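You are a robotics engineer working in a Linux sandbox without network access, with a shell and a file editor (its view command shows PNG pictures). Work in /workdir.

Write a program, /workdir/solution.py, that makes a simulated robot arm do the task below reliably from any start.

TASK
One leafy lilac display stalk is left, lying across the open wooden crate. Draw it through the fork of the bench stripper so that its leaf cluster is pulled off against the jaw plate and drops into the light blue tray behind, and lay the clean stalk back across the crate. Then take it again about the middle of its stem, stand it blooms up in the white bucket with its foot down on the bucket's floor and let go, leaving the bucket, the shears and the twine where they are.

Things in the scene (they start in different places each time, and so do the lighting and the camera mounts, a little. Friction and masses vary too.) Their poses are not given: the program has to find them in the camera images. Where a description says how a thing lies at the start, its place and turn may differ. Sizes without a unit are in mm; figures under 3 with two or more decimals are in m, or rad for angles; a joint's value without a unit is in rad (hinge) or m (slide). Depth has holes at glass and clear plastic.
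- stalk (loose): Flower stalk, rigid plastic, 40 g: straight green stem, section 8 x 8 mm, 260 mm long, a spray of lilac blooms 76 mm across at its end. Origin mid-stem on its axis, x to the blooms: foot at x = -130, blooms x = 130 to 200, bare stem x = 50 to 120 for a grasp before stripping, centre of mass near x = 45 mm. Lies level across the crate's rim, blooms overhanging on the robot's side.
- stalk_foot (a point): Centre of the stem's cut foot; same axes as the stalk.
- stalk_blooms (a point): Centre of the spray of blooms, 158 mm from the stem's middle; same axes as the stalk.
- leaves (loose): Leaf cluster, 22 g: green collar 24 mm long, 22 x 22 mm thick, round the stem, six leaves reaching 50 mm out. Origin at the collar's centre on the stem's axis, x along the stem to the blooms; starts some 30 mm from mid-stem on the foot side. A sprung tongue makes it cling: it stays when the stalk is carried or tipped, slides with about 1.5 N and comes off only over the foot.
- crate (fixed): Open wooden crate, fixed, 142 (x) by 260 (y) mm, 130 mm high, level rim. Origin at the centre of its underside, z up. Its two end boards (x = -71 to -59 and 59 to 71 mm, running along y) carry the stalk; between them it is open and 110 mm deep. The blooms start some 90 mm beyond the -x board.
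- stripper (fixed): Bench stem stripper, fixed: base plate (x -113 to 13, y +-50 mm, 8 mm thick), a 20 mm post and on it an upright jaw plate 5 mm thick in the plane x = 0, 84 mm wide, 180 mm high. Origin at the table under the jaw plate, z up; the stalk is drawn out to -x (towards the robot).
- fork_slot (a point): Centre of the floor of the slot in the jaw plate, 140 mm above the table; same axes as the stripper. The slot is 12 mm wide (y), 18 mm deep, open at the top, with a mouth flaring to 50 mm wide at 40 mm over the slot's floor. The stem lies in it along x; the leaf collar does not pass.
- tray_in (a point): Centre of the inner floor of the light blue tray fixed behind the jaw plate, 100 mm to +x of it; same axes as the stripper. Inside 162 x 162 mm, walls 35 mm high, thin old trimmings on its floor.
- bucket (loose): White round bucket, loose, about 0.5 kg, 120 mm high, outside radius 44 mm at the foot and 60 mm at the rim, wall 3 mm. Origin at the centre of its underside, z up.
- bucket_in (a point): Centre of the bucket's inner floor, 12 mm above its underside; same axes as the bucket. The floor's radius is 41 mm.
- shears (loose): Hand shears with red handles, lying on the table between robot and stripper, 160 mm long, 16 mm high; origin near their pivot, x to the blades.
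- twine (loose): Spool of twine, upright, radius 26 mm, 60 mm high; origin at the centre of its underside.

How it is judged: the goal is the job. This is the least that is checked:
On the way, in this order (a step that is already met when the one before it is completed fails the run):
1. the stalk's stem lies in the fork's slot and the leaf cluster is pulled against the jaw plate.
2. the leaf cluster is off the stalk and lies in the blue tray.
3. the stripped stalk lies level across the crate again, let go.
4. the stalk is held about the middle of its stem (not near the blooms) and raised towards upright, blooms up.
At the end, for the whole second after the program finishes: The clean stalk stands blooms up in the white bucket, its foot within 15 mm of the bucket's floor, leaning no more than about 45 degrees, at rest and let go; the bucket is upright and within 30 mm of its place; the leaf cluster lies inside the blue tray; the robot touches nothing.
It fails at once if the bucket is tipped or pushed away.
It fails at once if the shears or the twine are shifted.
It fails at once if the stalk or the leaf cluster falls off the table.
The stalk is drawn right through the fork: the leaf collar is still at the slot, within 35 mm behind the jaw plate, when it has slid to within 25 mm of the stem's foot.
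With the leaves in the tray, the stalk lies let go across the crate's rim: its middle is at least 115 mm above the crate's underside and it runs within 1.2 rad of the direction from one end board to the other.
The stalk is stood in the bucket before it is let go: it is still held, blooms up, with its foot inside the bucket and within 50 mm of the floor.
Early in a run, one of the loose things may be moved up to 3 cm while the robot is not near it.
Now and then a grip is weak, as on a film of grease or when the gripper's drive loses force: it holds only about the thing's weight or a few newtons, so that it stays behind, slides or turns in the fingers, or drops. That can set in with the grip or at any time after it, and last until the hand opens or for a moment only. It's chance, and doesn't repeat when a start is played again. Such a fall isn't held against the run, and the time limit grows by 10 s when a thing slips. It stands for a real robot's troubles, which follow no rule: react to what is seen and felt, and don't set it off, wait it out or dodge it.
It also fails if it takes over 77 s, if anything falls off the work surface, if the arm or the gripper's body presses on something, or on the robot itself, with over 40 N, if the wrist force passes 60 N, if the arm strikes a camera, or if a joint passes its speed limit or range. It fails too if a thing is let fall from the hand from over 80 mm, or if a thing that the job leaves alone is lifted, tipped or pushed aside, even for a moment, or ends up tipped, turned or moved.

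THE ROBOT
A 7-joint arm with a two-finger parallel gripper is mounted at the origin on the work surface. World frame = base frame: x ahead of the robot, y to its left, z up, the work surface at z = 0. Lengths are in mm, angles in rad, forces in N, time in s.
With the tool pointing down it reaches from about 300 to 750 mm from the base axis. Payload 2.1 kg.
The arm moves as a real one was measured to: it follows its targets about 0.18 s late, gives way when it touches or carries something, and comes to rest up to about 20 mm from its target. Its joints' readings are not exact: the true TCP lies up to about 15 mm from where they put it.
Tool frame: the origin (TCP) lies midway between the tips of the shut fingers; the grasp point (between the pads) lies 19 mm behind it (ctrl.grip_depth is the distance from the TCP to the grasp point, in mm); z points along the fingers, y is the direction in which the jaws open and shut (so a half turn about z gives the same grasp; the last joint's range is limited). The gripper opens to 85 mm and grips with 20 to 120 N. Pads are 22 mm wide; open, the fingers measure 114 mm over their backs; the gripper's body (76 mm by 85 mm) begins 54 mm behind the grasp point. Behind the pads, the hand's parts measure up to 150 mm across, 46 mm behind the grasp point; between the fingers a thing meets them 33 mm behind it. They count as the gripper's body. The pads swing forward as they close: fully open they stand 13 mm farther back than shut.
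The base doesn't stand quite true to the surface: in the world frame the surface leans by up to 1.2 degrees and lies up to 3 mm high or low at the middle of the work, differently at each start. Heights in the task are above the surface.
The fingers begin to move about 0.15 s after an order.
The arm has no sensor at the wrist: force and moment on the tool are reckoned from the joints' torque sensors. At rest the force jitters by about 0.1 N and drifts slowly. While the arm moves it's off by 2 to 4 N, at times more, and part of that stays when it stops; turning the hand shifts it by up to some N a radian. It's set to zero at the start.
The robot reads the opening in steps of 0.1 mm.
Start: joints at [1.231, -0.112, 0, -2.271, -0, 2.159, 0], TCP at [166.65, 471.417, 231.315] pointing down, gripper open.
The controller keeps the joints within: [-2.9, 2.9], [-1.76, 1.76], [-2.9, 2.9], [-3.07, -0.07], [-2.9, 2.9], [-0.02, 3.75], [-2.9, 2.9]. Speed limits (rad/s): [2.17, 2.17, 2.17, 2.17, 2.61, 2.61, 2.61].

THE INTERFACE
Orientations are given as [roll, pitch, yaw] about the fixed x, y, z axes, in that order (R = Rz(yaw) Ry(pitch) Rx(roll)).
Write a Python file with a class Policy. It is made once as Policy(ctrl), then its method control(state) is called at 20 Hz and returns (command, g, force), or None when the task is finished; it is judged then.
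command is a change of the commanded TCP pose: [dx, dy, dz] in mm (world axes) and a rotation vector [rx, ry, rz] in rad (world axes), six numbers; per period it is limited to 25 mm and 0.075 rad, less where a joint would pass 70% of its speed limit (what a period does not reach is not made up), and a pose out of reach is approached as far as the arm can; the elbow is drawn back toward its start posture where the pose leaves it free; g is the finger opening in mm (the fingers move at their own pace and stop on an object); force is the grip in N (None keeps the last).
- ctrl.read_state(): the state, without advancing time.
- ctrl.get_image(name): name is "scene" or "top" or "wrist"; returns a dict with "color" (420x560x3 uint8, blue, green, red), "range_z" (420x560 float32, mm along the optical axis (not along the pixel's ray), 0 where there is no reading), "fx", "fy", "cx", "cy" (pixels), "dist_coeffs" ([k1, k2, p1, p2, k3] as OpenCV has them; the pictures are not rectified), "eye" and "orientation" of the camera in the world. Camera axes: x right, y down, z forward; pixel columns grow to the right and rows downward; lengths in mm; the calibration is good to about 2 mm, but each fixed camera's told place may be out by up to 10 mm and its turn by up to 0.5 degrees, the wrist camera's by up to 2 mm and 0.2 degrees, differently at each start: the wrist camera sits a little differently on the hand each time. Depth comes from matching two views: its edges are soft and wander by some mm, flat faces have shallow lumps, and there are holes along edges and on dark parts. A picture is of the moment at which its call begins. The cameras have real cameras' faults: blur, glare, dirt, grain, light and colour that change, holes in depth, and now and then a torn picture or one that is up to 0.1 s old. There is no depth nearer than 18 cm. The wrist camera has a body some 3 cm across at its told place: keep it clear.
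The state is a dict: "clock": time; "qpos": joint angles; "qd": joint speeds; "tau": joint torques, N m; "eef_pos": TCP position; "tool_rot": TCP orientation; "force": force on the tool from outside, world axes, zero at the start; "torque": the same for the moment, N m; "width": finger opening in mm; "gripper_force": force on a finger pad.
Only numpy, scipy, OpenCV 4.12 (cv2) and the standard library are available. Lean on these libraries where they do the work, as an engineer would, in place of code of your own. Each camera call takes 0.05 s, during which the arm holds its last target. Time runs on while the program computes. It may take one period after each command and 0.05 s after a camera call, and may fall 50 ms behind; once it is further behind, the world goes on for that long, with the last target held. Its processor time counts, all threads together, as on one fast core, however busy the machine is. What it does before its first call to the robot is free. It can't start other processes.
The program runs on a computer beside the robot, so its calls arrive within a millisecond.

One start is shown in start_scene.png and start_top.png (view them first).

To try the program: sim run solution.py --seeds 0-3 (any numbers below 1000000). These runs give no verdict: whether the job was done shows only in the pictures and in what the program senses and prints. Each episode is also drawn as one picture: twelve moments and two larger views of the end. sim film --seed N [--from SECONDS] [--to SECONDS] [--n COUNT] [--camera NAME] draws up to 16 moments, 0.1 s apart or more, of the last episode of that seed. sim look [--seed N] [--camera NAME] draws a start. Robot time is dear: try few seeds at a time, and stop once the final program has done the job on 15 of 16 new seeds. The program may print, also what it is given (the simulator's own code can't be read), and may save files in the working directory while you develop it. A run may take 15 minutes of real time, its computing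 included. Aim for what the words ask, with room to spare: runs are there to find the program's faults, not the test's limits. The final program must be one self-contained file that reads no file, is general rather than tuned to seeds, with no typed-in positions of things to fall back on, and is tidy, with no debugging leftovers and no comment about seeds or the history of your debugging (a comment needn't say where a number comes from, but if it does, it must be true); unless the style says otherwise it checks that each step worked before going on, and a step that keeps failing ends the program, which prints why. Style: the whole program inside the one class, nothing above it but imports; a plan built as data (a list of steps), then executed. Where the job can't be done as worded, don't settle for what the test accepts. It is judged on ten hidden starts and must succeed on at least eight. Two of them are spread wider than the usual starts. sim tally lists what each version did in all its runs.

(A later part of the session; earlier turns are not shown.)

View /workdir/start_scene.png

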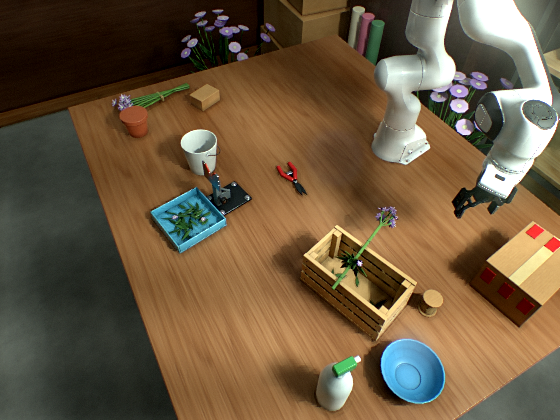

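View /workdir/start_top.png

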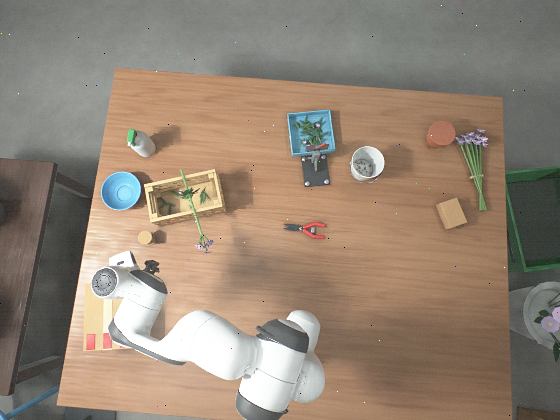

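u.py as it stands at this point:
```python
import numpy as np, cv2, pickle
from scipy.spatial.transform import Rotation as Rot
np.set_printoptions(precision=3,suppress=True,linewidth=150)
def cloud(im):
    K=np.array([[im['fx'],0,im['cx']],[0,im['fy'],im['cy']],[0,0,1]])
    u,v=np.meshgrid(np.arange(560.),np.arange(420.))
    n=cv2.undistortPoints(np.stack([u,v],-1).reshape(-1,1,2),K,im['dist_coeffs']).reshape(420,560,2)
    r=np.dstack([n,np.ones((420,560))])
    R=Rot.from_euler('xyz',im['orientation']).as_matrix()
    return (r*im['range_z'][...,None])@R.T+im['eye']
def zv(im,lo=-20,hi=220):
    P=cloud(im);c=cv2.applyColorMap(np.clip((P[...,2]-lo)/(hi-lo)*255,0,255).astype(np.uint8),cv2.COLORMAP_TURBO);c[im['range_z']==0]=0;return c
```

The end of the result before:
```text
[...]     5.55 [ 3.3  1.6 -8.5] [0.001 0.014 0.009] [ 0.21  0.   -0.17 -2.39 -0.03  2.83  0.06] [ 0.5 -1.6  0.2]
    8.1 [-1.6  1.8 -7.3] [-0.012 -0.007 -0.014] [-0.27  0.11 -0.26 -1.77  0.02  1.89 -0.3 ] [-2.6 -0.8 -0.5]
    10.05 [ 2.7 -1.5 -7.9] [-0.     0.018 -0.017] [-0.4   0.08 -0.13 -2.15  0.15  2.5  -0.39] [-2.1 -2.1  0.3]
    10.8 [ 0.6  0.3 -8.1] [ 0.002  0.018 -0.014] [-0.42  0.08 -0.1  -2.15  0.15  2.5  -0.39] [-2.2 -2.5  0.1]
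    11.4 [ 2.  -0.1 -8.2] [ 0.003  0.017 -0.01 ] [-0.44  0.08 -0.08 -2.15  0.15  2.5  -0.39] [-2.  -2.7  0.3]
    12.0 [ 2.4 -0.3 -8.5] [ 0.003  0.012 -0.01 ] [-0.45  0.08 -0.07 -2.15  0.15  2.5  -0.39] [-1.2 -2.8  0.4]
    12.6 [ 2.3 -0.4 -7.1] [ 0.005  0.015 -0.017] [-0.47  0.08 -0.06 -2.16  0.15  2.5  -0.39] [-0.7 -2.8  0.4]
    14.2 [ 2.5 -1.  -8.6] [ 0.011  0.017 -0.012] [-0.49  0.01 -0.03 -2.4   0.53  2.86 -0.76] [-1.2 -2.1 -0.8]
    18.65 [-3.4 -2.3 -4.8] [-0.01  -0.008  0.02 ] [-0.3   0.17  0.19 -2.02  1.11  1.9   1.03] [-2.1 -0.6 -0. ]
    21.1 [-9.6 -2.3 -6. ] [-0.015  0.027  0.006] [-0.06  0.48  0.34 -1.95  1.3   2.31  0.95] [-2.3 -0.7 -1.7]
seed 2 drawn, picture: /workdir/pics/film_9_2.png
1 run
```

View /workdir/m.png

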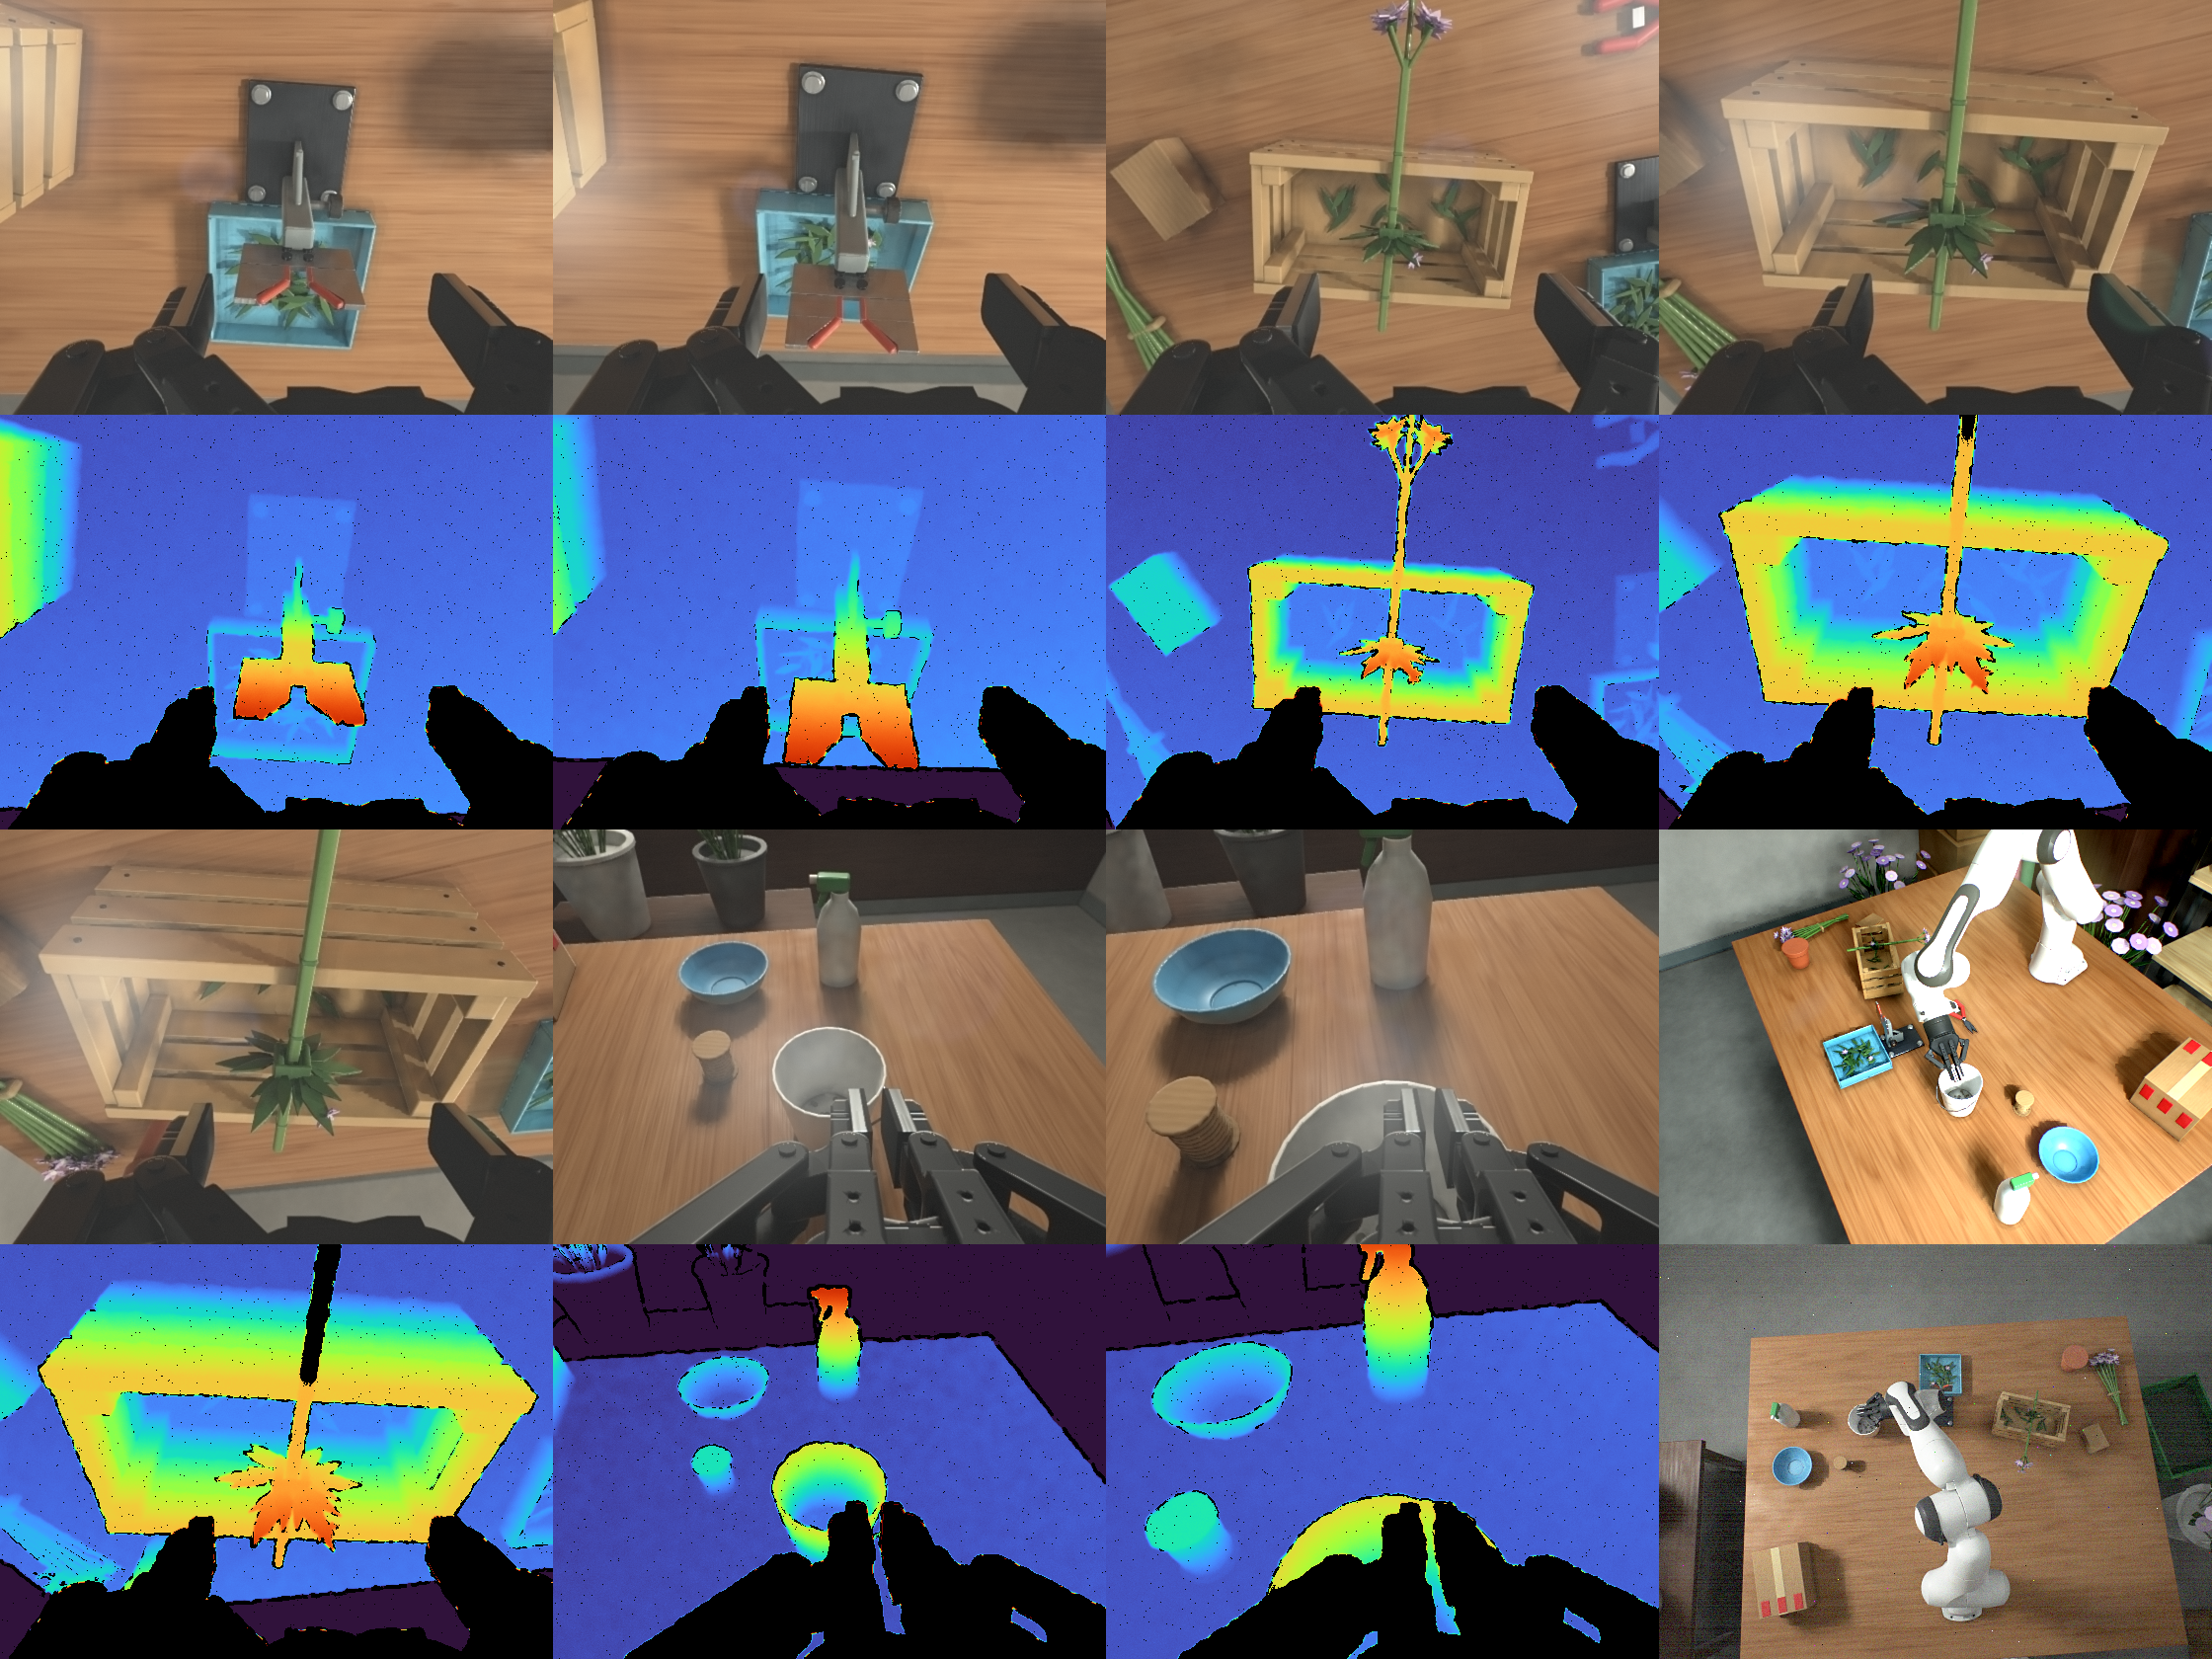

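```bash
cd /workdir; python3 -c "import matplotlib" ; cat >> u.py <<'E'
def plot(t,Ys,fn,W=1800,H=300):
    out=[]
    for name,Y in Ys:
        Y=np.array(Y,float).reshape(len(t),-1);im=np.full((H,W,3),255,np.uint8);lo,hi=Y.min(),Y.max()+1e-9
        X=((np.array(t)-t[0])/(t[-1]-t[0])*(W-1))
        for s in range(int(np.ceil(t[0])),int(t[-1])+1):
            x=int((s-t[0])/(t[-1]-t[0])*(W-1));cv2.line(im,(x,0),(x,H),(225,225,225));cv2.putText(im,str(s),(x,H-3),0,.4,(0,0,0))
        y0=int((hi)/(hi-lo)*(H-1));cv2.line(im,(0,y0),(W,y0),(150,150,150))
        for k in range(Y.shape[1]):
            cv2.polylines(im,[np.c_[X,(hi-Y[:,k])/(hi-lo)*(H-1)].astype(np.int32)],False,[(0,0,255),(0,160,0),(255,0,0),(0,0,0),(255,0,255),(0,180,220),(200,200,0)][k],1,cv2.LINE_AA)
        cv2.putText(im,f'{name} {lo:.3f}..{hi:.3f}',(5,15),0,.55,(0,0,0));im[-1]=0;out.append(im)
    cv2.imwrite(fn,np.vstack(out))
E
python3 -c "
from u import *
log,im=pickle.load(open('d/p1.pk','rb'))
t=np.array([l[0]['clock'] for l in log]);P=np.array([l[0]['eef_pos'] for l in log]);C=np.array([l[1] for l in log])
for lag in (.1,.15,.18,.2,.22,.25):
  E=P-np.array([np.interp(t-lag,t,C[:,k]) for k in range(3)]).T;print(lag,E.std(0))
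E=P-np.array([np.interp(t-.2,t,C[:,k]) for k in range(3)]).T
plot(t,[('v',np.gradient(C,t,axis=0)),('err',E),('F',[l[0]['force'] for l in log]),('qd',[l[0]['qd'] for l in log]),('w',[l[0]['width'] for l in log])],'m.png')"
```

View /workdir/m.png

```text
0.1 [11.111 15.42   7.648]
0.15 [8.448 9.917 5.399]
0.18 [7.103 6.681 4.149]
0.2 [6.406 4.626 3.397]
0.22 [5.919 2.882 2.815]
0.25 [5.729 2.744 2.435]
Traceback (most recent call last):
  File "<string>", line 1, in <module>
    import matplotlib
ModuleNotFoundError: No module named 'matplotlib'
```

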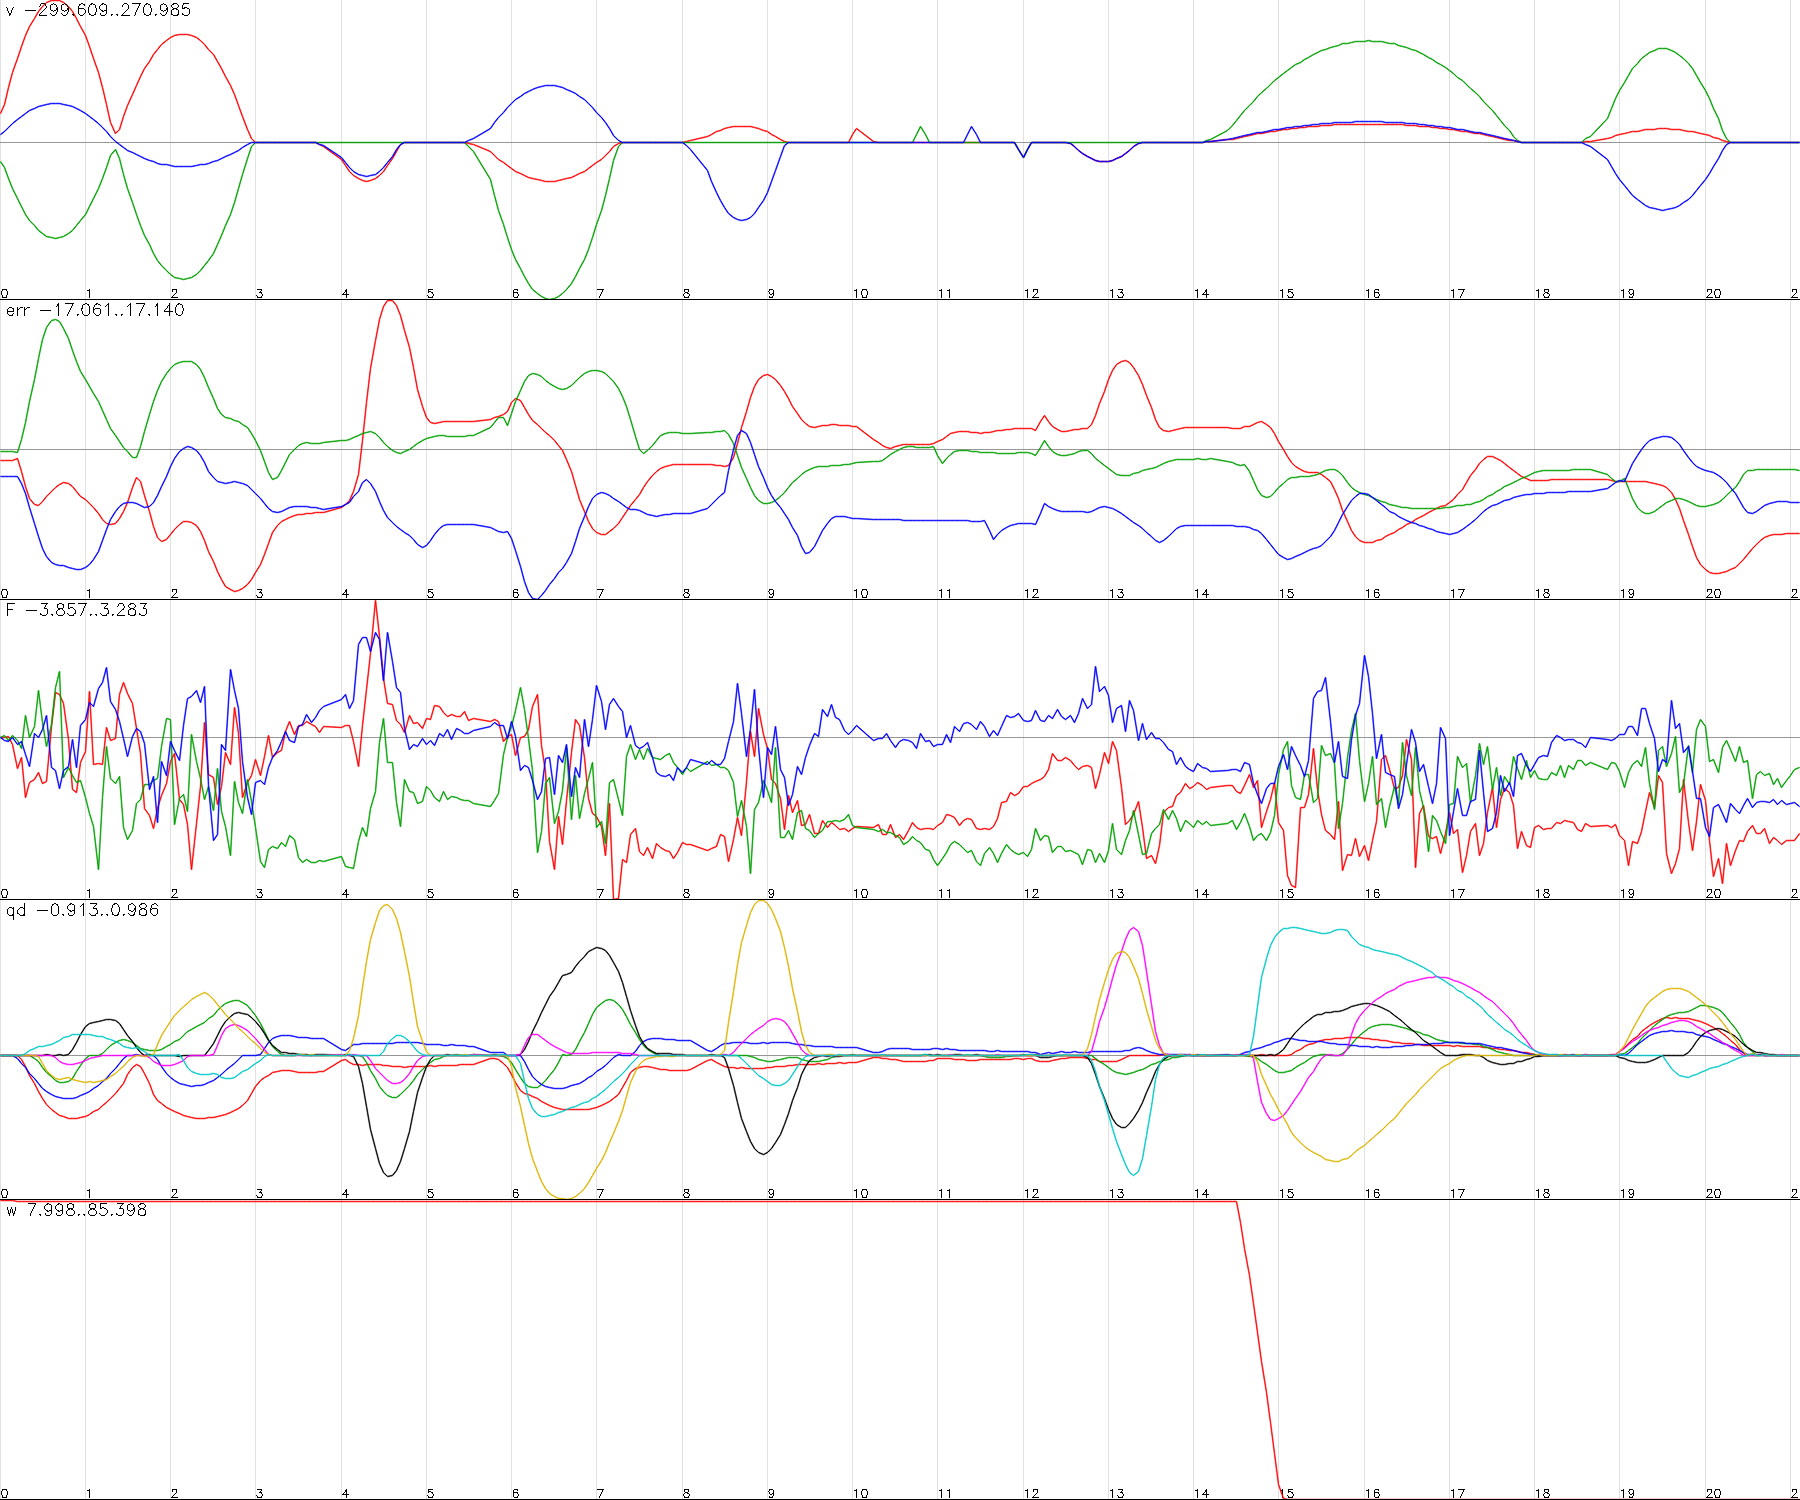

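```bash
cd /workdir; cat > solution.py <<'E'
from collections import Counter, deque
from types import SimpleNamespace

import cv2
import numpy as np
from scipy.optimize import least_squares
from scipy.spatial.transform import Rotation


class Policy:
    """Strips the lilac stalk, lays it back on the crate and stands it in the bucket.

    The top camera finds things roughly; the wrist camera measures each one from
    close by, which cancels most of the arm's own position error.

    A hand pose is [x, y, z, heading, tilt]: the heading is the yaw of the tool's x
    axis, and a positive tilt swings the fingers from straight down to that heading.
    The stalk is always held with its foot to the heading and its blooms on the
    camera's side. Lengths are in mm, angles in rad.
    """

    class Fault(Exception):
        """A step did not work."""

    # The things. Places along the stalk are in its own x.
    FOOT_X, PETALS_X, STEM_RADIUS = -130.0, 175.0, 4.0
    CRATE_HEIGHT, CRATE_HALF = 130.0, (65.0, 124.0)
    SLOT_HEIGHT, TRAY_OFFSET = 140.0, 100.0
    BUCKET_HEIGHT, BUCKET_FLOOR = 120.0, 12.0

    # Colours as HSV ranges.
    GREEN = ((30, 45, 25), (82, 255, 255))
    LILAC = ((118, 28, 50), (168, 255, 255))
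    BLUE = ((86, 55, 60), (112, 255, 255))

    # The handling.
    GRIP_FORCE, GRIP_DEPTH, OPENING = 70.0, 16.0, 45.0
    STRIP_GRIP_X, MIDDLE_GRIP_X, MIDDLE_GRIP_TILT = 68.0, 12.0, 0.48
    STAND_LEAN, STAND_OFFSET = 0.2, 26.0
    CARRY_HEIGHT = 235.0
    LAGS = np.array([0.14, 0.23, 0.32])
    MAX_TRIES = 4
    UP = np.array([0.0, 0.0, 1.0])

    def __init__(self, ctrl):
        self.ctrl = ctrl
        self.state = self.pose = None
        self.trail = deque(maxlen=16)
        self.last_error = np.zeros(6)
        self.opening = 85.0
        self.rays = {}
        self.crate = self.fork = self.bucket = self.stalk = self.grip = None
        self.last_seen = None
        self.stripped = False

        def always():
            return True

        def leafy():
            return not self.stripped

        def not_laid():
            return not (self.stripped and self.stalk.on_crate)

        # (name, action, when it is needed, where to go on from if it fails)
        self.plan = [
            ("survey", self.survey, always, "survey"),
            ("measure fork", self.measure_fork, always, "measure fork"),
            ("find stalk", self.find_stalk, always, "find stalk"),
            ("take bare stem", self.take_bare_stem, not_laid, "find stalk"),
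            ("seat in fork", self.seat_in_fork, leafy, "find stalk"),
            ("draw through", self.draw_through, leafy, "find stalk"),
            ("lay on crate", self.lay_on_crate, not_laid, "find stalk"),
            ("check on crate", self.check_on_crate, not_laid, "find stalk"),
            ("take middle", self.take_middle, always, "find stalk"),
            ("raise upright", self.raise_upright, always, "find stalk"),
            ("stand in bucket", self.stand_in_bucket, always, "find stalk"),
            ("let go", self.let_go, always, "find stalk"),
        ]
        self.commands = self.execute()

    def control(self, state):
        self.state = state
        command = next(self.commands, None)
        if command is None:
            return None
        return command, self.opening, self.GRIP_FORCE

    def execute(self):
        """Runs the plan; every action is a generator of commands."""
        self.pose = np.r_[self.state["eef_pos"], self.state["tool_rot"][2], 0.0]
        names = [step[0] for step in self.plan]
        failures = Counter()
        index = 0
        while index < len(self.plan):
            name, action, needed, fallback = self.plan[index]
            try:
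                if needed():
                    yield from action()
                index += 1
            except self.Fault as fault:
                failures[name] += 1
                print(f"{self.state['clock']:.1f} s: '{name}' failed: {fault}")
                if failures[name] >= self.MAX_TRIES:
                    print(f"Stopping: '{name}' keeps failing.")
                    return
                index = names.index(fallback)
        print("Done: the clean stalk stands in the bucket.")

    # ---------------------------------------------------------------- steps

    def survey(self):
        """Finds the crate, the stripper and the bucket from above."""
        yield from self.wait(0.05)
        view = self.look("top")
        self.crate = self.fit_crate(view, self.search_crate(view))
        self.fork = self.search_fork(view)
        self.bucket = self.fit_bucket(view, self.search_bucket(view))
        self.last_seen = (self.crate.pos - 30 * self.along(self.crate.yaw), self.crate.yaw)

    def measure_fork(self):
        ahead = self.along(self.fork.yaw)
        spot = self.fork.pos - 60 * ahead + 18 * np.cross(ahead, self.UP) + 95 * self.UP
        halfway = (self.pose + np.r_[spot, self.fork.yaw, 0.4]) / 2
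        halfway[2] += 70
        yield from self.move(np.r_[spot, self.fork.yaw, 0.4], via=halfway)
        yield from self.settle(5)
        self.fork = self.fit_fork(self.look("wrist"), self.fork)

    def find_stalk(self):
        """Looks for the stalk with an empty hand, first where it was last known to be."""
        if self.grip:
            yield from self.lay_on_crate()
        self.opening = 85.0
        place, heading = self.last_seen
        lookouts = [(place, heading, 345)]
        for spot in (place, self.crate.pos, self.fork.pos * 0.85, self.bucket * 0.9):
            lookouts.append((spot, self.bearing(spot), 430))
        yield from self.rise(self.CARRY_HEIGHT - 30)
        for spot, heading, height in lookouts:
            spot = spot - 25 * self.along(heading)
            yield from self.move(np.r_[spot[:2], height, heading, 0.0])
            yield from self.settle(6)
            for _ in range(2):
                stalk = self.fit_stalk(self.look("wrist"))
                if stalk:
                    self.stalk = stalk
                    self.last_seen = (stalk.pos, self.heading_for(stalk))
                    return
        raise self.Fault("the stalk is nowhere to be seen")

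    def take_bare_stem(self):
        yield from self.take(self.STRIP_GRIP_X, 0.0)

    def seat_in_fork(self):
        """Lowers the stem into the slot, with the leaves behind the jaw plate."""
        yield from self.rise(self.CARRY_HEIGHT - 30)
        seat = self.carrying(self.grip.x - 45, self.fork.pos + 7 * self.UP, self.fork.yaw, self.fork.dip)
        yield from self.move(self.shifted(seat, 85 * self.UP))
        yield from self.move(self.shifted(seat, 45 * self.UP), speed=120)
        yield from self.settle(1.5)
        self.check_grip()
        if (yield from self.move(seat, speed=50, force_limit=8)):
            yield from self.move(self.shifted(seat, 85 * self.UP), speed=120)
            raise self.Fault("the stem did not go into the slot")
        yield from self.settle(1.5, patience=0.5)

    def draw_through(self):
        """Pulls the stalk back along its own axis until its foot is clear of the plate."""
        back = -self.along(self.fork.yaw, self.fork.dip)
        end = self.carrying(self.FOOT_X, self.fork.pos + 7 * self.UP + 25 * back, self.fork.yaw, self.fork.dip)
        if (yield from self.move(end, speed=70, force_limit=25)):
            yield from self.rise(self.CARRY_HEIGHT)
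            raise self.Fault("the stalk jammed in the fork")
        yield from self.wait(0.4)
        self.check_grip()
        self.look("scene"), self.look("top")
        self.stripped = True

    def lay_on_crate(self):
        """Lays the stalk over both end boards, its weight between them and the fingers beside them."""
        grip = self.grip
        middle = grip.x - 37 if grip.x < 80 else grip.x - 92
        middle = self.crate.pos + np.clip(middle, -12, 43) * self.along(self.crate.yaw)
        rest = self.carrying(0, middle + self.STEM_RADIUS * self.UP, self.crate.yaw, self.crate.dip)
        yield from self.rise(self.CARRY_HEIGHT - 30)
        yield from self.move(self.shifted(rest, 85 * self.UP))
        yield from self.move(self.shifted(rest, 15 * self.UP), speed=150)
        yield from self.settle(2)
        yield from self.move(self.shifted(rest, -self.UP), speed=30, force_limit=5)
        yield from self.wait(0.25)
        self.last_seen = (middle, self.crate.yaw)
        yield from self.release()

    def check_on_crate(self):
        yield from self.find_stalk()
        if not self.stalk.on_crate:
            raise self.Fault("the stalk does not lie across the crate")

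    def take_middle(self):
        yield from self.take(self.MIDDLE_GRIP_X, self.MIDDLE_GRIP_TILT)

    def raise_upright(self):
        """Turns the blooms up on the way to the bucket, and measures the bucket from beside it."""
        heading = self.stand_heading()
        foot = self.bucket + 190 * self.along(heading) + 210 * self.UP
        yield from self.rise(self.CARRY_HEIGHT)
        goal = self.carrying(self.FOOT_X, foot, heading, np.pi / 2 - self.STAND_LEAN)
        halfway = (self.pose + goal) / 2
        halfway[2] = goal[2]
        yield from self.move(goal, via=halfway)
        yield from self.settle(5)
        self.bucket = self.fit_bucket(self.look("wrist"), self.bucket)

    def stand_in_bucket(self):
        """Sets the foot on the floor, the stem leaning a little towards the far rim."""
        heading = self.stand_heading()
        foot = self.bucket - self.STAND_OFFSET * self.along(heading) + self.BUCKET_FLOOR * self.UP
        stand = self.carrying(self.FOOT_X, foot, heading, np.pi / 2 - self.STAND_LEAN)
        inwards = self.along(heading)
        yield from self.move(self.shifted(stand, 170 * self.UP + self.STAND_OFFSET * inwards))
        yield from self.settle(5)
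        self.check_grip()
        yield from self.move(self.shifted(stand, 18 * self.UP + 3 * inwards), speed=130, force_limit=8)
        yield from self.settle(2)
        yield from self.move(self.shifted(stand, -6 * self.UP), speed=22, force_limit=2.5)
        yield from self.wait(0.1)

    def let_go(self):
        yield from self.release()
        yield from self.move(self.shifted(self.pose, -130 * self.turn(self.pose).apply(self.UP)), speed=130)
        yield from self.wait(1.0)
        self.look("wrist"), self.look("scene"), self.look("top")

    # ------------------------------------------------------------- handling

    def take(self, x, tilt):
        """Grips the stem at x, the fingers tilted towards the foot, and tries a short lift."""
        stalk = self.stalk
        dip = -np.arcsin(stalk.to_foot[2])
        pose = np.r_[stalk.pos - x * stalk.to_foot, self.heading_for(stalk), tilt - dip]
        fingers = self.turn(pose).apply(self.UP)
        pose = self.shifted(pose, self.GRIP_DEPTH * fingers)
        self.opening = self.OPENING
        yield from self.move(self.shifted(pose, 45 * self.UP))
        yield from self.settle(4)
        yield from self.move(pose, speed=80, force_limit=12)
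        yield from self.settle(1.2)
        self.opening = 0.0
        yield from self.wait(0.65)
        if not 5 < self.state["width"] < 13:
            yield from self.release()
            raise self.Fault("the fingers did not close on the stem")
        to_tool = self.tool_turn().inv()
        middle, to_foot = to_tool.apply([stalk.pos - self.state["eef_pos"], stalk.to_foot])
        x = middle[0] / to_foot[0]
        self.grip = SimpleNamespace(x=x, depth=x * to_foot[2] - middle[2], angle=np.arctan2(to_foot[2], to_foot[0]))
        stalk.on_crate = False
        self.check_grip()
        yield from self.move(self.shifted(pose, 30 * self.UP), speed=80)
        yield from self.wait(0.2)
        self.check_grip()

    def release(self):
        self.grip = None
        for self.opening in np.linspace(self.state["width"], 14, 5):
            yield from self.wait(0.05)
        self.opening = self.OPENING
        yield from self.wait(0.35)

    def check_grip(self):
        self.look("wrist")

    def carrying(self, x, place, heading, dip):
        """The hand pose that puts the held stalk's point x at a place, its foot dipping below level."""
        pose = np.r_[place + (x - self.grip.x) * self.along(heading, dip), heading, self.grip.angle - dip]
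        return self.shifted(pose, self.grip.depth * self.turn(pose).apply(self.UP))

    def heading_for(self, stalk):
        """The heading of the stalk's foot, as far as the last joint can follow it."""
        outwards = self.bearing(stalk.pos)
        return outwards + np.clip(self.wrap(self.bearing(stalk.to_foot) - outwards), -2.7, 2.7)

    def stand_heading(self):
        """Puts the tilted hand on the robot's side of the bucket, towards the middle of the table."""
        return self.bearing(self.bucket) - np.copysign(2.3, self.bucket[1] - self.crate.pos[1])

    # --------------------------------------------------------------- motion

    def tick(self, pose):
        """One period: advances the path and corrects the arm's sag and sticking with a PI term."""
        if self.grip and self.state["width"] < 3:
            self.grip = None
            self.last_seen = (self.state["eef_pos"], self.bearing(self.state["eef_pos"]))
            raise self.Fault("the stalk slipped out of the fingers")
        now = self.state["clock"]
        self.trail.append(np.r_[now, pose])
        times, *columns = np.transpose(self.trail)
        due = np.array([np.interp(now - self.LAGS, times, column).mean() for column in columns])
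        error = self.offset(due, self.state["eef_pos"], self.tool_turn())
        command = self.offset(pose, self.pose[:3], self.turn(self.pose))
        command += 0.17 * error + 0.45 * (error - self.last_error)
        self.pose, self.last_error = pose, error
        yield command

    def move(self, goal, speed=290.0, via=None, force_limit=None):
        """Moves smoothly at a mean speed; stops and returns True if the force changes by force_limit."""
        start = self.pose
        bow = np.zeros(5) if via is None else via - (start + goal) / 2
        length = np.linalg.norm(goal[:3] - start[:3]) + np.linalg.norm(bow[:3])
        angle = np.linalg.norm(goal[3:] - start[3:])
        duration = max(length / speed, np.sqrt(length / 300), angle / 0.8, np.sqrt(angle / 0.7), 0.1)
        free_force = self.state["force"]
        for u in np.linspace(0, 1, int(duration * 20) + 2)[1:]:
            s = u * u * (3 - 2 * u)
            yield from self.tick(start + s * (goal - start) + 4 * s * (1 - s) * bow)
            if force_limit and np.linalg.norm(self.state["force"] - free_force) > force_limit:
                yield from self.tick(np.r_[self.state["eef_pos"], self.pose[3:]])
                return True
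        return False

    def rise(self, height):
        if self.pose[2] < height:
            yield from self.move(np.r_[self.pose[:2], height, self.pose[3:]])

    def settle(self, tolerance, patience=1.2):
        """Waits until the hand rests within a tolerance of its goal."""
        for _ in range(int(patience * 20)):
            before = self.state["eef_pos"]
            yield from self.tick(self.pose)
            now = self.state["eef_pos"]
            if np.linalg.norm(now - self.pose[:3]) < tolerance and np.linalg.norm(now - before) < 0.4:
                return

    def wait(self, seconds):
        for _ in range(round(seconds * 20)):
            yield from self.tick(self.pose)

    # ----------------------------------------------------------- perception

    def look(self, camera):
        """A picture with each pixel's ray, world point and height above the table (NaN without depth)."""
        image = self.ctrl.get_image(camera)
        depth = image["range_z"]
        if camera not in self.rays:
            matrix = np.array([[image["fx"], 0, image["cx"]], [0, image["fy"], image["cy"]], [0, 0, 1]])
            pixels = np.dstack(np.indices(depth.shape, np.float32)[::-1]).reshape(-1, 1, 2)
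            flat = cv2.undistortPoints(pixels, matrix, np.asarray(image["dist_coeffs"]))
            self.rays[camera] = cv2.convertPointsToHomogeneous(flat).reshape(*depth.shape, 3)
        eye = np.asarray(image["eye"], np.float32)
        rays = cv2.transform(self.rays[camera], Rotation.from_euler("xyz", image["orientation"]).as_matrix())
        points = rays * np.where(depth > 0, depth, np.nan)[..., None] + eye
        table = self.fit_table(points[::8, ::8].reshape(-1, 3))
        return SimpleNamespace(
            hsv=cv2.cvtColor(cv2.medianBlur(image["color"], 3), cv2.COLOR_BGR2HSV),
            eye=eye, rays=rays, points=points, table=table, pixel_area=(depth / image["fx"]) ** 2,
            height=cv2.transform(points, np.array([[-table[0], -table[1], 1, -table[2]]])))

    @staticmethod
    def fit_table(points):
        """The table as the coefficients of z = a x + b y + c."""
        points = points[np.abs(points[:, 2]) < 45].astype(float)
        if len(points) < 100:
            return np.zeros(3)
        basis = np.c_[points[:, :2], np.ones(len(points))]
        table = np.array([0, 0, np.median(points[:, 2])])
        for tolerance in (20, 10, 5, 4):
            near = np.abs(basis @ table - points[:, 2]) < tolerance
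            table = np.linalg.lstsq(basis[near], points[near, 2], rcond=None)[0]
        return table

    def above_table(self, view, xy, height):
        return np.r_[xy, view.table @ np.r_[xy, 1] + height]

    def placed(self, view, xy, height, yaw):
        """A frame above the table; dip is how the table falls along its x axis."""
        return SimpleNamespace(pos=self.above_table(view, xy, height), yaw=yaw,
                               dip=-view.table[:2] @ self.along(yaw)[:2])

    @staticmethod
    def coloured(view, colour):
        return cv2.inRange(view.hsv, *colour) > 0

    @staticmethod
    def within(view, place, radius):
        return np.hypot(view.points[..., 0] - place[0], view.points[..., 1] - place[1]) < radius

    @staticmethod
    def match_outline(points, outline, yaws):
        """The [x, y, yaw] in the arm's reach at which an outline (a signed distance) best fits the points."""
        cell = 8.0
        xs, ys = np.arange(150, 900, cell), np.arange(-750, 750, cell)
        filled = (np.histogram2d(points[:, 0], points[:, 1], (xs, ys))[0] > 0).astype(np.float32)
        grid = (np.dstack(np.indices((45, 45))).reshape(-1, 2) - 22) * cell
        matches = []
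        for yaw in yaws:
            distance = np.abs(outline(grid, yaw)).reshape(45, 45)
            kernel = np.select([distance < 9, distance < 16, distance < 45], [1.0, 0.0, -0.6])
            _, score, _, (j, i) = cv2.minMaxLoc(cv2.filter2D(filled, -1, kernel, borderType=cv2.BORDER_CONSTANT))
            matches.append((score, xs[i] + cell / 2, ys[j] + cell / 2, yaw))
        return np.array(max(matches)[1:])

    def crate_outline(self, xy, yaw):
        cos, sin = np.cos(yaw), np.sin(yaw)
        return (np.abs(xy @ [[cos, -sin], [sin, cos]]) - self.CRATE_HALF).max(axis=1)

    def search_crate(self, view):
        rim = view.points[(view.height > 105) & (view.height < 145)]
        return self.match_outline(rim, self.crate_outline, np.arange(-1.3, 1.31, 0.1))

    def fit_crate(self, view, guess, band=18):
        """The centre of the crate's rim, from a guess [x, y, yaw]."""
        rim = view.points[(np.abs(view.height - self.CRATE_HEIGHT) < band) & ~self.coloured(view, self.GREEN)][:, :2]
        rim = rim[np.abs(self.crate_outline(rim - guess[:2], guess[2])) < 35]
        if len(rim) < 150:
            raise self.Fault("the crate's rim was not seen")
        rim = rim[::len(rim) // 600 + 1]
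        fit = least_squares(lambda p: self.crate_outline(rim - p[:2], p[2]), guess,
                            loss="soft_l1", f_scale=5, x_scale=[1, 1, 0.01], max_nfev=20).x
        return self.placed(view, fit[:2], self.CRATE_HEIGHT, fit[2])

    def search_bucket(self, view):
        wall = view.points[(view.height > 70) & (view.height < 130) & (view.hsv[..., 1] < 70)]
        wall = wall[self.crate_outline(wall[:, :2] - self.crate.pos[:2], self.crate.yaw) > 20]
        return self.match_outline(wall, lambda xy, _: np.linalg.norm(xy, axis=1) - 54, [0])

    def fit_bucket(self, view, guess):
        """The centre of the bucket's underside, from a cone fitted to its wall."""
        wall = self.within(view, guess, 115) & (view.height > 68) & (view.height < 116) & (view.hsv[..., 1] < 90)
        if wall.sum() < 40:
            raise self.Fault("the bucket was not seen")
        stride = wall.sum() // 600 + 1
        height = view.height[wall][::stride]
        xy = view.points[wall][::stride, :2] + np.outer(height, view.table[:2])
        radius = 41.5 + 16 * height / self.BUCKET_HEIGHT
        fit = least_squares(lambda p: np.linalg.norm(xy - p, axis=1) - radius, guess[:2], loss="soft_l1", f_scale=2)
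        if np.median(np.abs(fit.fun)) > 6:
            raise self.Fault("what was seen does not have the bucket's shape")
        return self.above_table(view, fit.x, 0)

    def search_fork(self, view):
        """The slot, roughly: the square blue tray gives its place and the jaw plate its side."""
        blue = cv2.morphologyEx(cv2.inRange(view.hsv, *self.BLUE), cv2.MORPH_CLOSE, np.ones((5, 5)))
        _, labels, stats, _ = cv2.connectedComponentsWithStats(blue)
        tall = view.points[(view.height > 110) & (view.height < 195)][:, :2]
        tall = tall[self.crate_outline(tall - self.crate.pos[:2], self.crate.yaw) > 20]
        candidates = []
        for label in np.flatnonzero(stats[1:, cv2.CC_STAT_AREA] > 300) + 1:
            tray = view.points[(labels == label) & (np.abs(view.height - 15) < 35)][:, :2].copy()
            if len(tray) < 200:
                continue
            centre, size, angle = cv2.minAreaRect(tray)
            if min(size) < 140 or max(size) > 210 or cv2.contourArea(cv2.convexHull(tray)) < 0.84 * np.prod(size):
                continue
            for yaw in self.wrap(np.radians(angle + np.arange(0, 360, 90))):
                slot = centre - self.TRAY_OFFSET * self.along(yaw)[:2]
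                candidates.append((np.sum(np.linalg.norm(tall - slot, axis=1) < 45), yaw, *slot))
        if not candidates or max(candidates)[0] < 10:
            raise self.Fault("the stripper and its tray were not seen")
        _, yaw, *slot = max(candidates)
        return self.placed(view, slot, self.SLOT_HEIGHT, yaw)

    def fit_fork(self, view, guess):
        """The floor of the slot, from the face and the side edges of the jaw plate."""
        ahead, left = self.along(guess.yaw), self.along(guess.yaw + np.pi / 2)
        plate = self.within(view, guess.pos, 80) & (view.height > 140) & (view.height < 176)
        if plate.sum() < 500:
            raise self.Fault("the jaw plate was not seen")
        points, row = view.points[plate], view.height[plate] // 4
        face = np.median(points @ ahead)
        flat = np.abs(points @ ahead - face) < 7
        edges = np.median([np.percentile(points[flat & (row == r)] @ left, [1, 99]) for r in np.unique(row[flat])], axis=0)
        if abs(np.ptp(edges) - 84) > 9:
            raise self.Fault("what was seen does not have the jaw plate's width")
        slot = (face + 2.5) * ahead + edges.mean() * left
        return self.placed(view, slot[:2], self.SLOT_HEIGHT, guess.yaw)

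    def find_blooms(self, view):
        """The centres of lilac patches large enough to be the spray."""
        lilac = self.coloured(view, self.LILAC) & (view.height > -10)
        _, labels = cv2.connectedComponents(cv2.dilate(lilac.astype(np.uint8), np.ones((21, 21))))
        labels, points = labels[lilac], view.points[lilac]
        areas = np.bincount(labels, view.pixel_area[lilac])
        return [np.median(points[labels == label], axis=0) for label in np.flatnonzero(areas > 350)]

    def fit_stalk(self, view):
        """The longest straight green line that runs out of a spray of blooms, or None."""
        green = self.coloured(view, self.GREEN)
        cloud = view.points[green & (view.height > -10)]
        cloud = cloud[np.unique(np.round(cloud / 4) @ [1e6, 1e3, 1], return_index=True)[1]]
        lines = [self.search_stem(cloud, blooms) for blooms in self.find_blooms(view)]
        length, petals, to_foot = max(lines, key=lambda line: line[0], default=(0, None, None))
        if length < 140:
            return None

        # Depth gives the stem's distance, the sharper colour picture its place sideways.
        rays, points = view.rays[green], view.points[green]
        for _ in range(2):
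            side = self.unit(np.cross(to_foot, petals - view.eye))
            away = np.cross(side, to_foot)
            hits = view.eye + rays * ((petals - view.eye) @ away / (rays @ away))[:, None] - petals
            run, across, behind = hits @ to_foot, hits @ side, (points - petals) @ away
            stem = (np.abs(across) < 10) & ~(np.abs(behind) > 25)
            centres = []
            for start in range(60, 300, 8):
                piece = stem & (run >= start) & (run < start + 8)
                if np.isfinite(behind[piece]).sum() > 5 and 4 < np.ptp(across[piece]) < 12.5:
                    centres.append(hits[piece].mean(axis=0) + (np.nanmedian(behind[piece]) + 3) * away)
            if len(centres) < 8:
                return None
            line = cv2.fitLine(np.float32(centres), cv2.DIST_HUBER, 1.0, 0.01, 0.001).ravel().astype(float)
            to_foot = line[:3] * np.sign(line[:3] @ to_foot)
            petals = petals + line[3:] - (line[3:] @ to_foot) * to_foot
        reach = self.PETALS_X - self.FOOT_X
        foot = np.sort(run[stem & (np.abs(across) < 5) & (run < reach + 25)])[-4]
        self.dbg = (length, foot, len(centres))
        middle = petals + ((foot if abs(foot - reach) < 12 else reach) + self.FOOT_X) * to_foot

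        run = (cloud - middle) @ to_foot
        radius = np.linalg.norm(np.cross(cloud - middle, to_foot), axis=1)
        leaves = np.sum((run > -30) & (run < 150) & (radius > 16) & (radius < 50))
        on_crate = (self.crate_outline(middle[None, :2] - self.crate.pos[:2], self.crate.yaw)[0] < 25
                    and abs(middle[2] - self.above_table(view, middle[:2], self.CRATE_HEIGHT)[2]) < 14
                    and abs(to_foot[2]) < 0.1 and abs(to_foot @ self.along(self.crate.yaw)) > 0.6)
        if on_crate:
            self.crate = self.fit_crate(view, np.r_[self.crate.pos[:2], self.crate.yaw], band=5)
        return SimpleNamespace(pos=middle, to_foot=to_foot, leaves=leaves, on_crate=on_crate)

    def search_stem(self, cloud, blooms):
        """RANSAC for the stem: (length seen, point of the line at the blooms, direction to the foot)."""
        cloud = cloud - blooms
        distance = np.linalg.norm(cloud, axis=1)
        near, far = cloud[(distance > 45) & (distance < 120)], cloud[(distance > 140) & (distance < 310)]
        if min(len(near), len(far)) < 5:
            return 0, None, None
        random = np.random.default_rng(0)
        anchors = random.choice(near, 600)
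        directions = self.unit(random.choice(far, 600) - anchors)
        anchors -= np.sum(anchors * directions, axis=1, keepdims=True) * directions
        likely = np.flatnonzero(np.linalg.norm(anchors, axis=1) < 35)[:120]
        cloud = cloud[distance < 320]
        best = (0, None, None)
        for anchor, direction in zip(anchors[likely], directions[likely]):
            offsets = cloud - anchor
            run = offsets @ direction
            on_line = (np.einsum("ij,ij->i", offsets, offsets) - run ** 2 < 4.5 ** 2) & (run > 40)
            length = 6 * len(np.unique(run[on_line] // 6))
            if length > best[0]:
                best = (length, blooms + anchor, direction)
        return best

    # ------------------------------------------------------------- geometry

    def tool_turn(self):
        return Rotation.from_euler("xyz", self.state["tool_rot"])

    def offset(self, pose, position, turn):
        """The shift and the rotation vector that lead from a position and turn to a pose."""
        return np.r_[pose[:3] - position, (self.turn(pose) * turn.inv()).as_rotvec()]

    @staticmethod
    def turn(pose):
        return Rotation.from_euler("xyz", [np.pi, -pose[4], pose[3]])

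    @staticmethod
    def shifted(pose, shift):
        return np.r_[pose[:3] + shift, pose[3:]]

    @staticmethod
    def along(yaw, dip=0.0):
        return np.array([np.cos(yaw) * np.cos(dip), np.sin(yaw) * np.cos(dip), -np.sin(dip)])

    @staticmethod
    def bearing(vector):
        return np.arctan2(vector[1], vector[0])

    @staticmethod
    def wrap(angle):
        return (angle + np.pi) % (2 * np.pi) - np.pi

    @staticmethod
    def unit(vectors):
        return vectors / np.linalg.norm(vectors, axis=-1, keepdims=True)
E
cat > wrap.py <<'E'

import pickle, time
Base = Policy
class Policy(Base):
    def __init__(s, ctrl):
        np.set_printoptions(precision=3,suppress=True,linewidth=170,legacy='1.25')
        s.log=[];s.ims=[];s.cur='';outer=s
        class C:
            def get_image(_,n):
                im=ctrl.get_image(n);outer.ims.append((outer.cur,n,outer.state,im));return im
            def read_state(_): return ctrl.read_state()
        super().__init__(C())
        def w(name,a):
            def g():
                s.cur=name
                yield from a()
                x={'survey':(s.crate,s.fork,s.bucket),'measure fork':s.fork,'raise upright':s.bucket}.get(name,'')
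                if name in('find stalk','check on crate'): x=({k:v for k,v in vars(s.stalk).items() if np.size(v)<5},getattr(s,'dbg',0),s.crate)
                if name.startswith('take'): x=s.grip
                if VERB: print('%.1f'%s.state['clock'],name,s.state['qpos'].round(1),'F',s.state['force'].round(1),'w %.1f'%s.state['width'],__import__('re').sub(r'(\.\d{3})\d+|array|namespace',lambda m:m.group(1) or '',str(x)))
            return g
        s.plan=[(p[0],w(p[0],p[1]),*p[2:]) for p in s.plan]
    def control(s,st):
        try: r=super().control(st)
        except Exception:
            import traceback;print(traceback.format_exc());r=None
        s.log.append((st,s.pose.copy(),s.last_error.copy(),s.cur))
        if r is None or (st['clock']>75 and not hasattr(s,'sv')):
            s.sv=1
            k='%.0f'%(s.ims[0][3]['eye'][0]*1000);print('key',k)
            pickle.dump((s.log,s.ims),open(f'/workdir/d/r{k}.pk','wb'))
        return r
VERB=1
E
cat > t2.py <<'E'
from u import *
import time
from solution import Policy
class C:
    def get_image(s,n): return s.im
c=C()
for i in range(8):
    D=pickle.load(open(f'd/s{i}.pk','rb'));p=Policy(c);c.im=D['top'][0]
    t=time.process_time();v=p.look('top');p.crate=p.fit_crate(v,p.search_crate(v));p.fork=p.search_fork(v);b=p.fit_bucket(v,p.search_bucket(v))
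    print(i,p.crate.pos,round(p.crate.yaw,3),p.fork.pos,round(p.fork.yaw,3),b,time.process_time()-t)
    if i==2:
        log,im=pickle.load(open('d/p1.pk','rb'))
        for k in (0,1): c.im=im[k][1];print(p.fit_fork(p.look('wrist'),p.fork))
        t=time.process_time();c.im=im[2][1];print(p.fit_stalk(p.look('wrist')),p.dbg,p.crate,time.process_time()-t)
        c.im=im[5][1];print(p.fit_bucket(p.look('wrist'),b))
E
OMP_NUM_THREADS=1 python3 t2.py
```

```text
0 [ 593.018 -220.594  139.557] -0.345 [669.865  97.127 153.442] -0.195 [569.226 353.396  16.915] 0.082650051
1 [538.969 298.533 129.982] 0.304 [583.023  67.957 137.967] 0.099 [ 561.294 -256.53    -3.23 ] 0.07240372000000006
2 [ 563.555 -312.747  129.372] -0.29 [686.95   19.952 145.254] -0.055 [599.996 319.585   9.159] 0.07920640400000001
namespace(pos=array([698.646,  16.755, 149.799]), yaw=np.float64(-0.054737015148834445), dip=np.float64(-0.03454601765422865))
namespace(pos=array([697.446,  18.571, 152.176]), yaw=np.float64(-0.054737015148834445), dip=np.float64(-0.03378420067022857))
Traceback (most recent call last):
  File "/workdir/t2.py", line 14, in <module>
    t=time.process_time();c.im=im[2][1];print(p.fit_stalk(p.look('wrist')),p.dbg,p.crate,time.process_time()-t)
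                                                                           ^^^^^
AttributeError: 'Policy' object has no attribute 'dbg'
```

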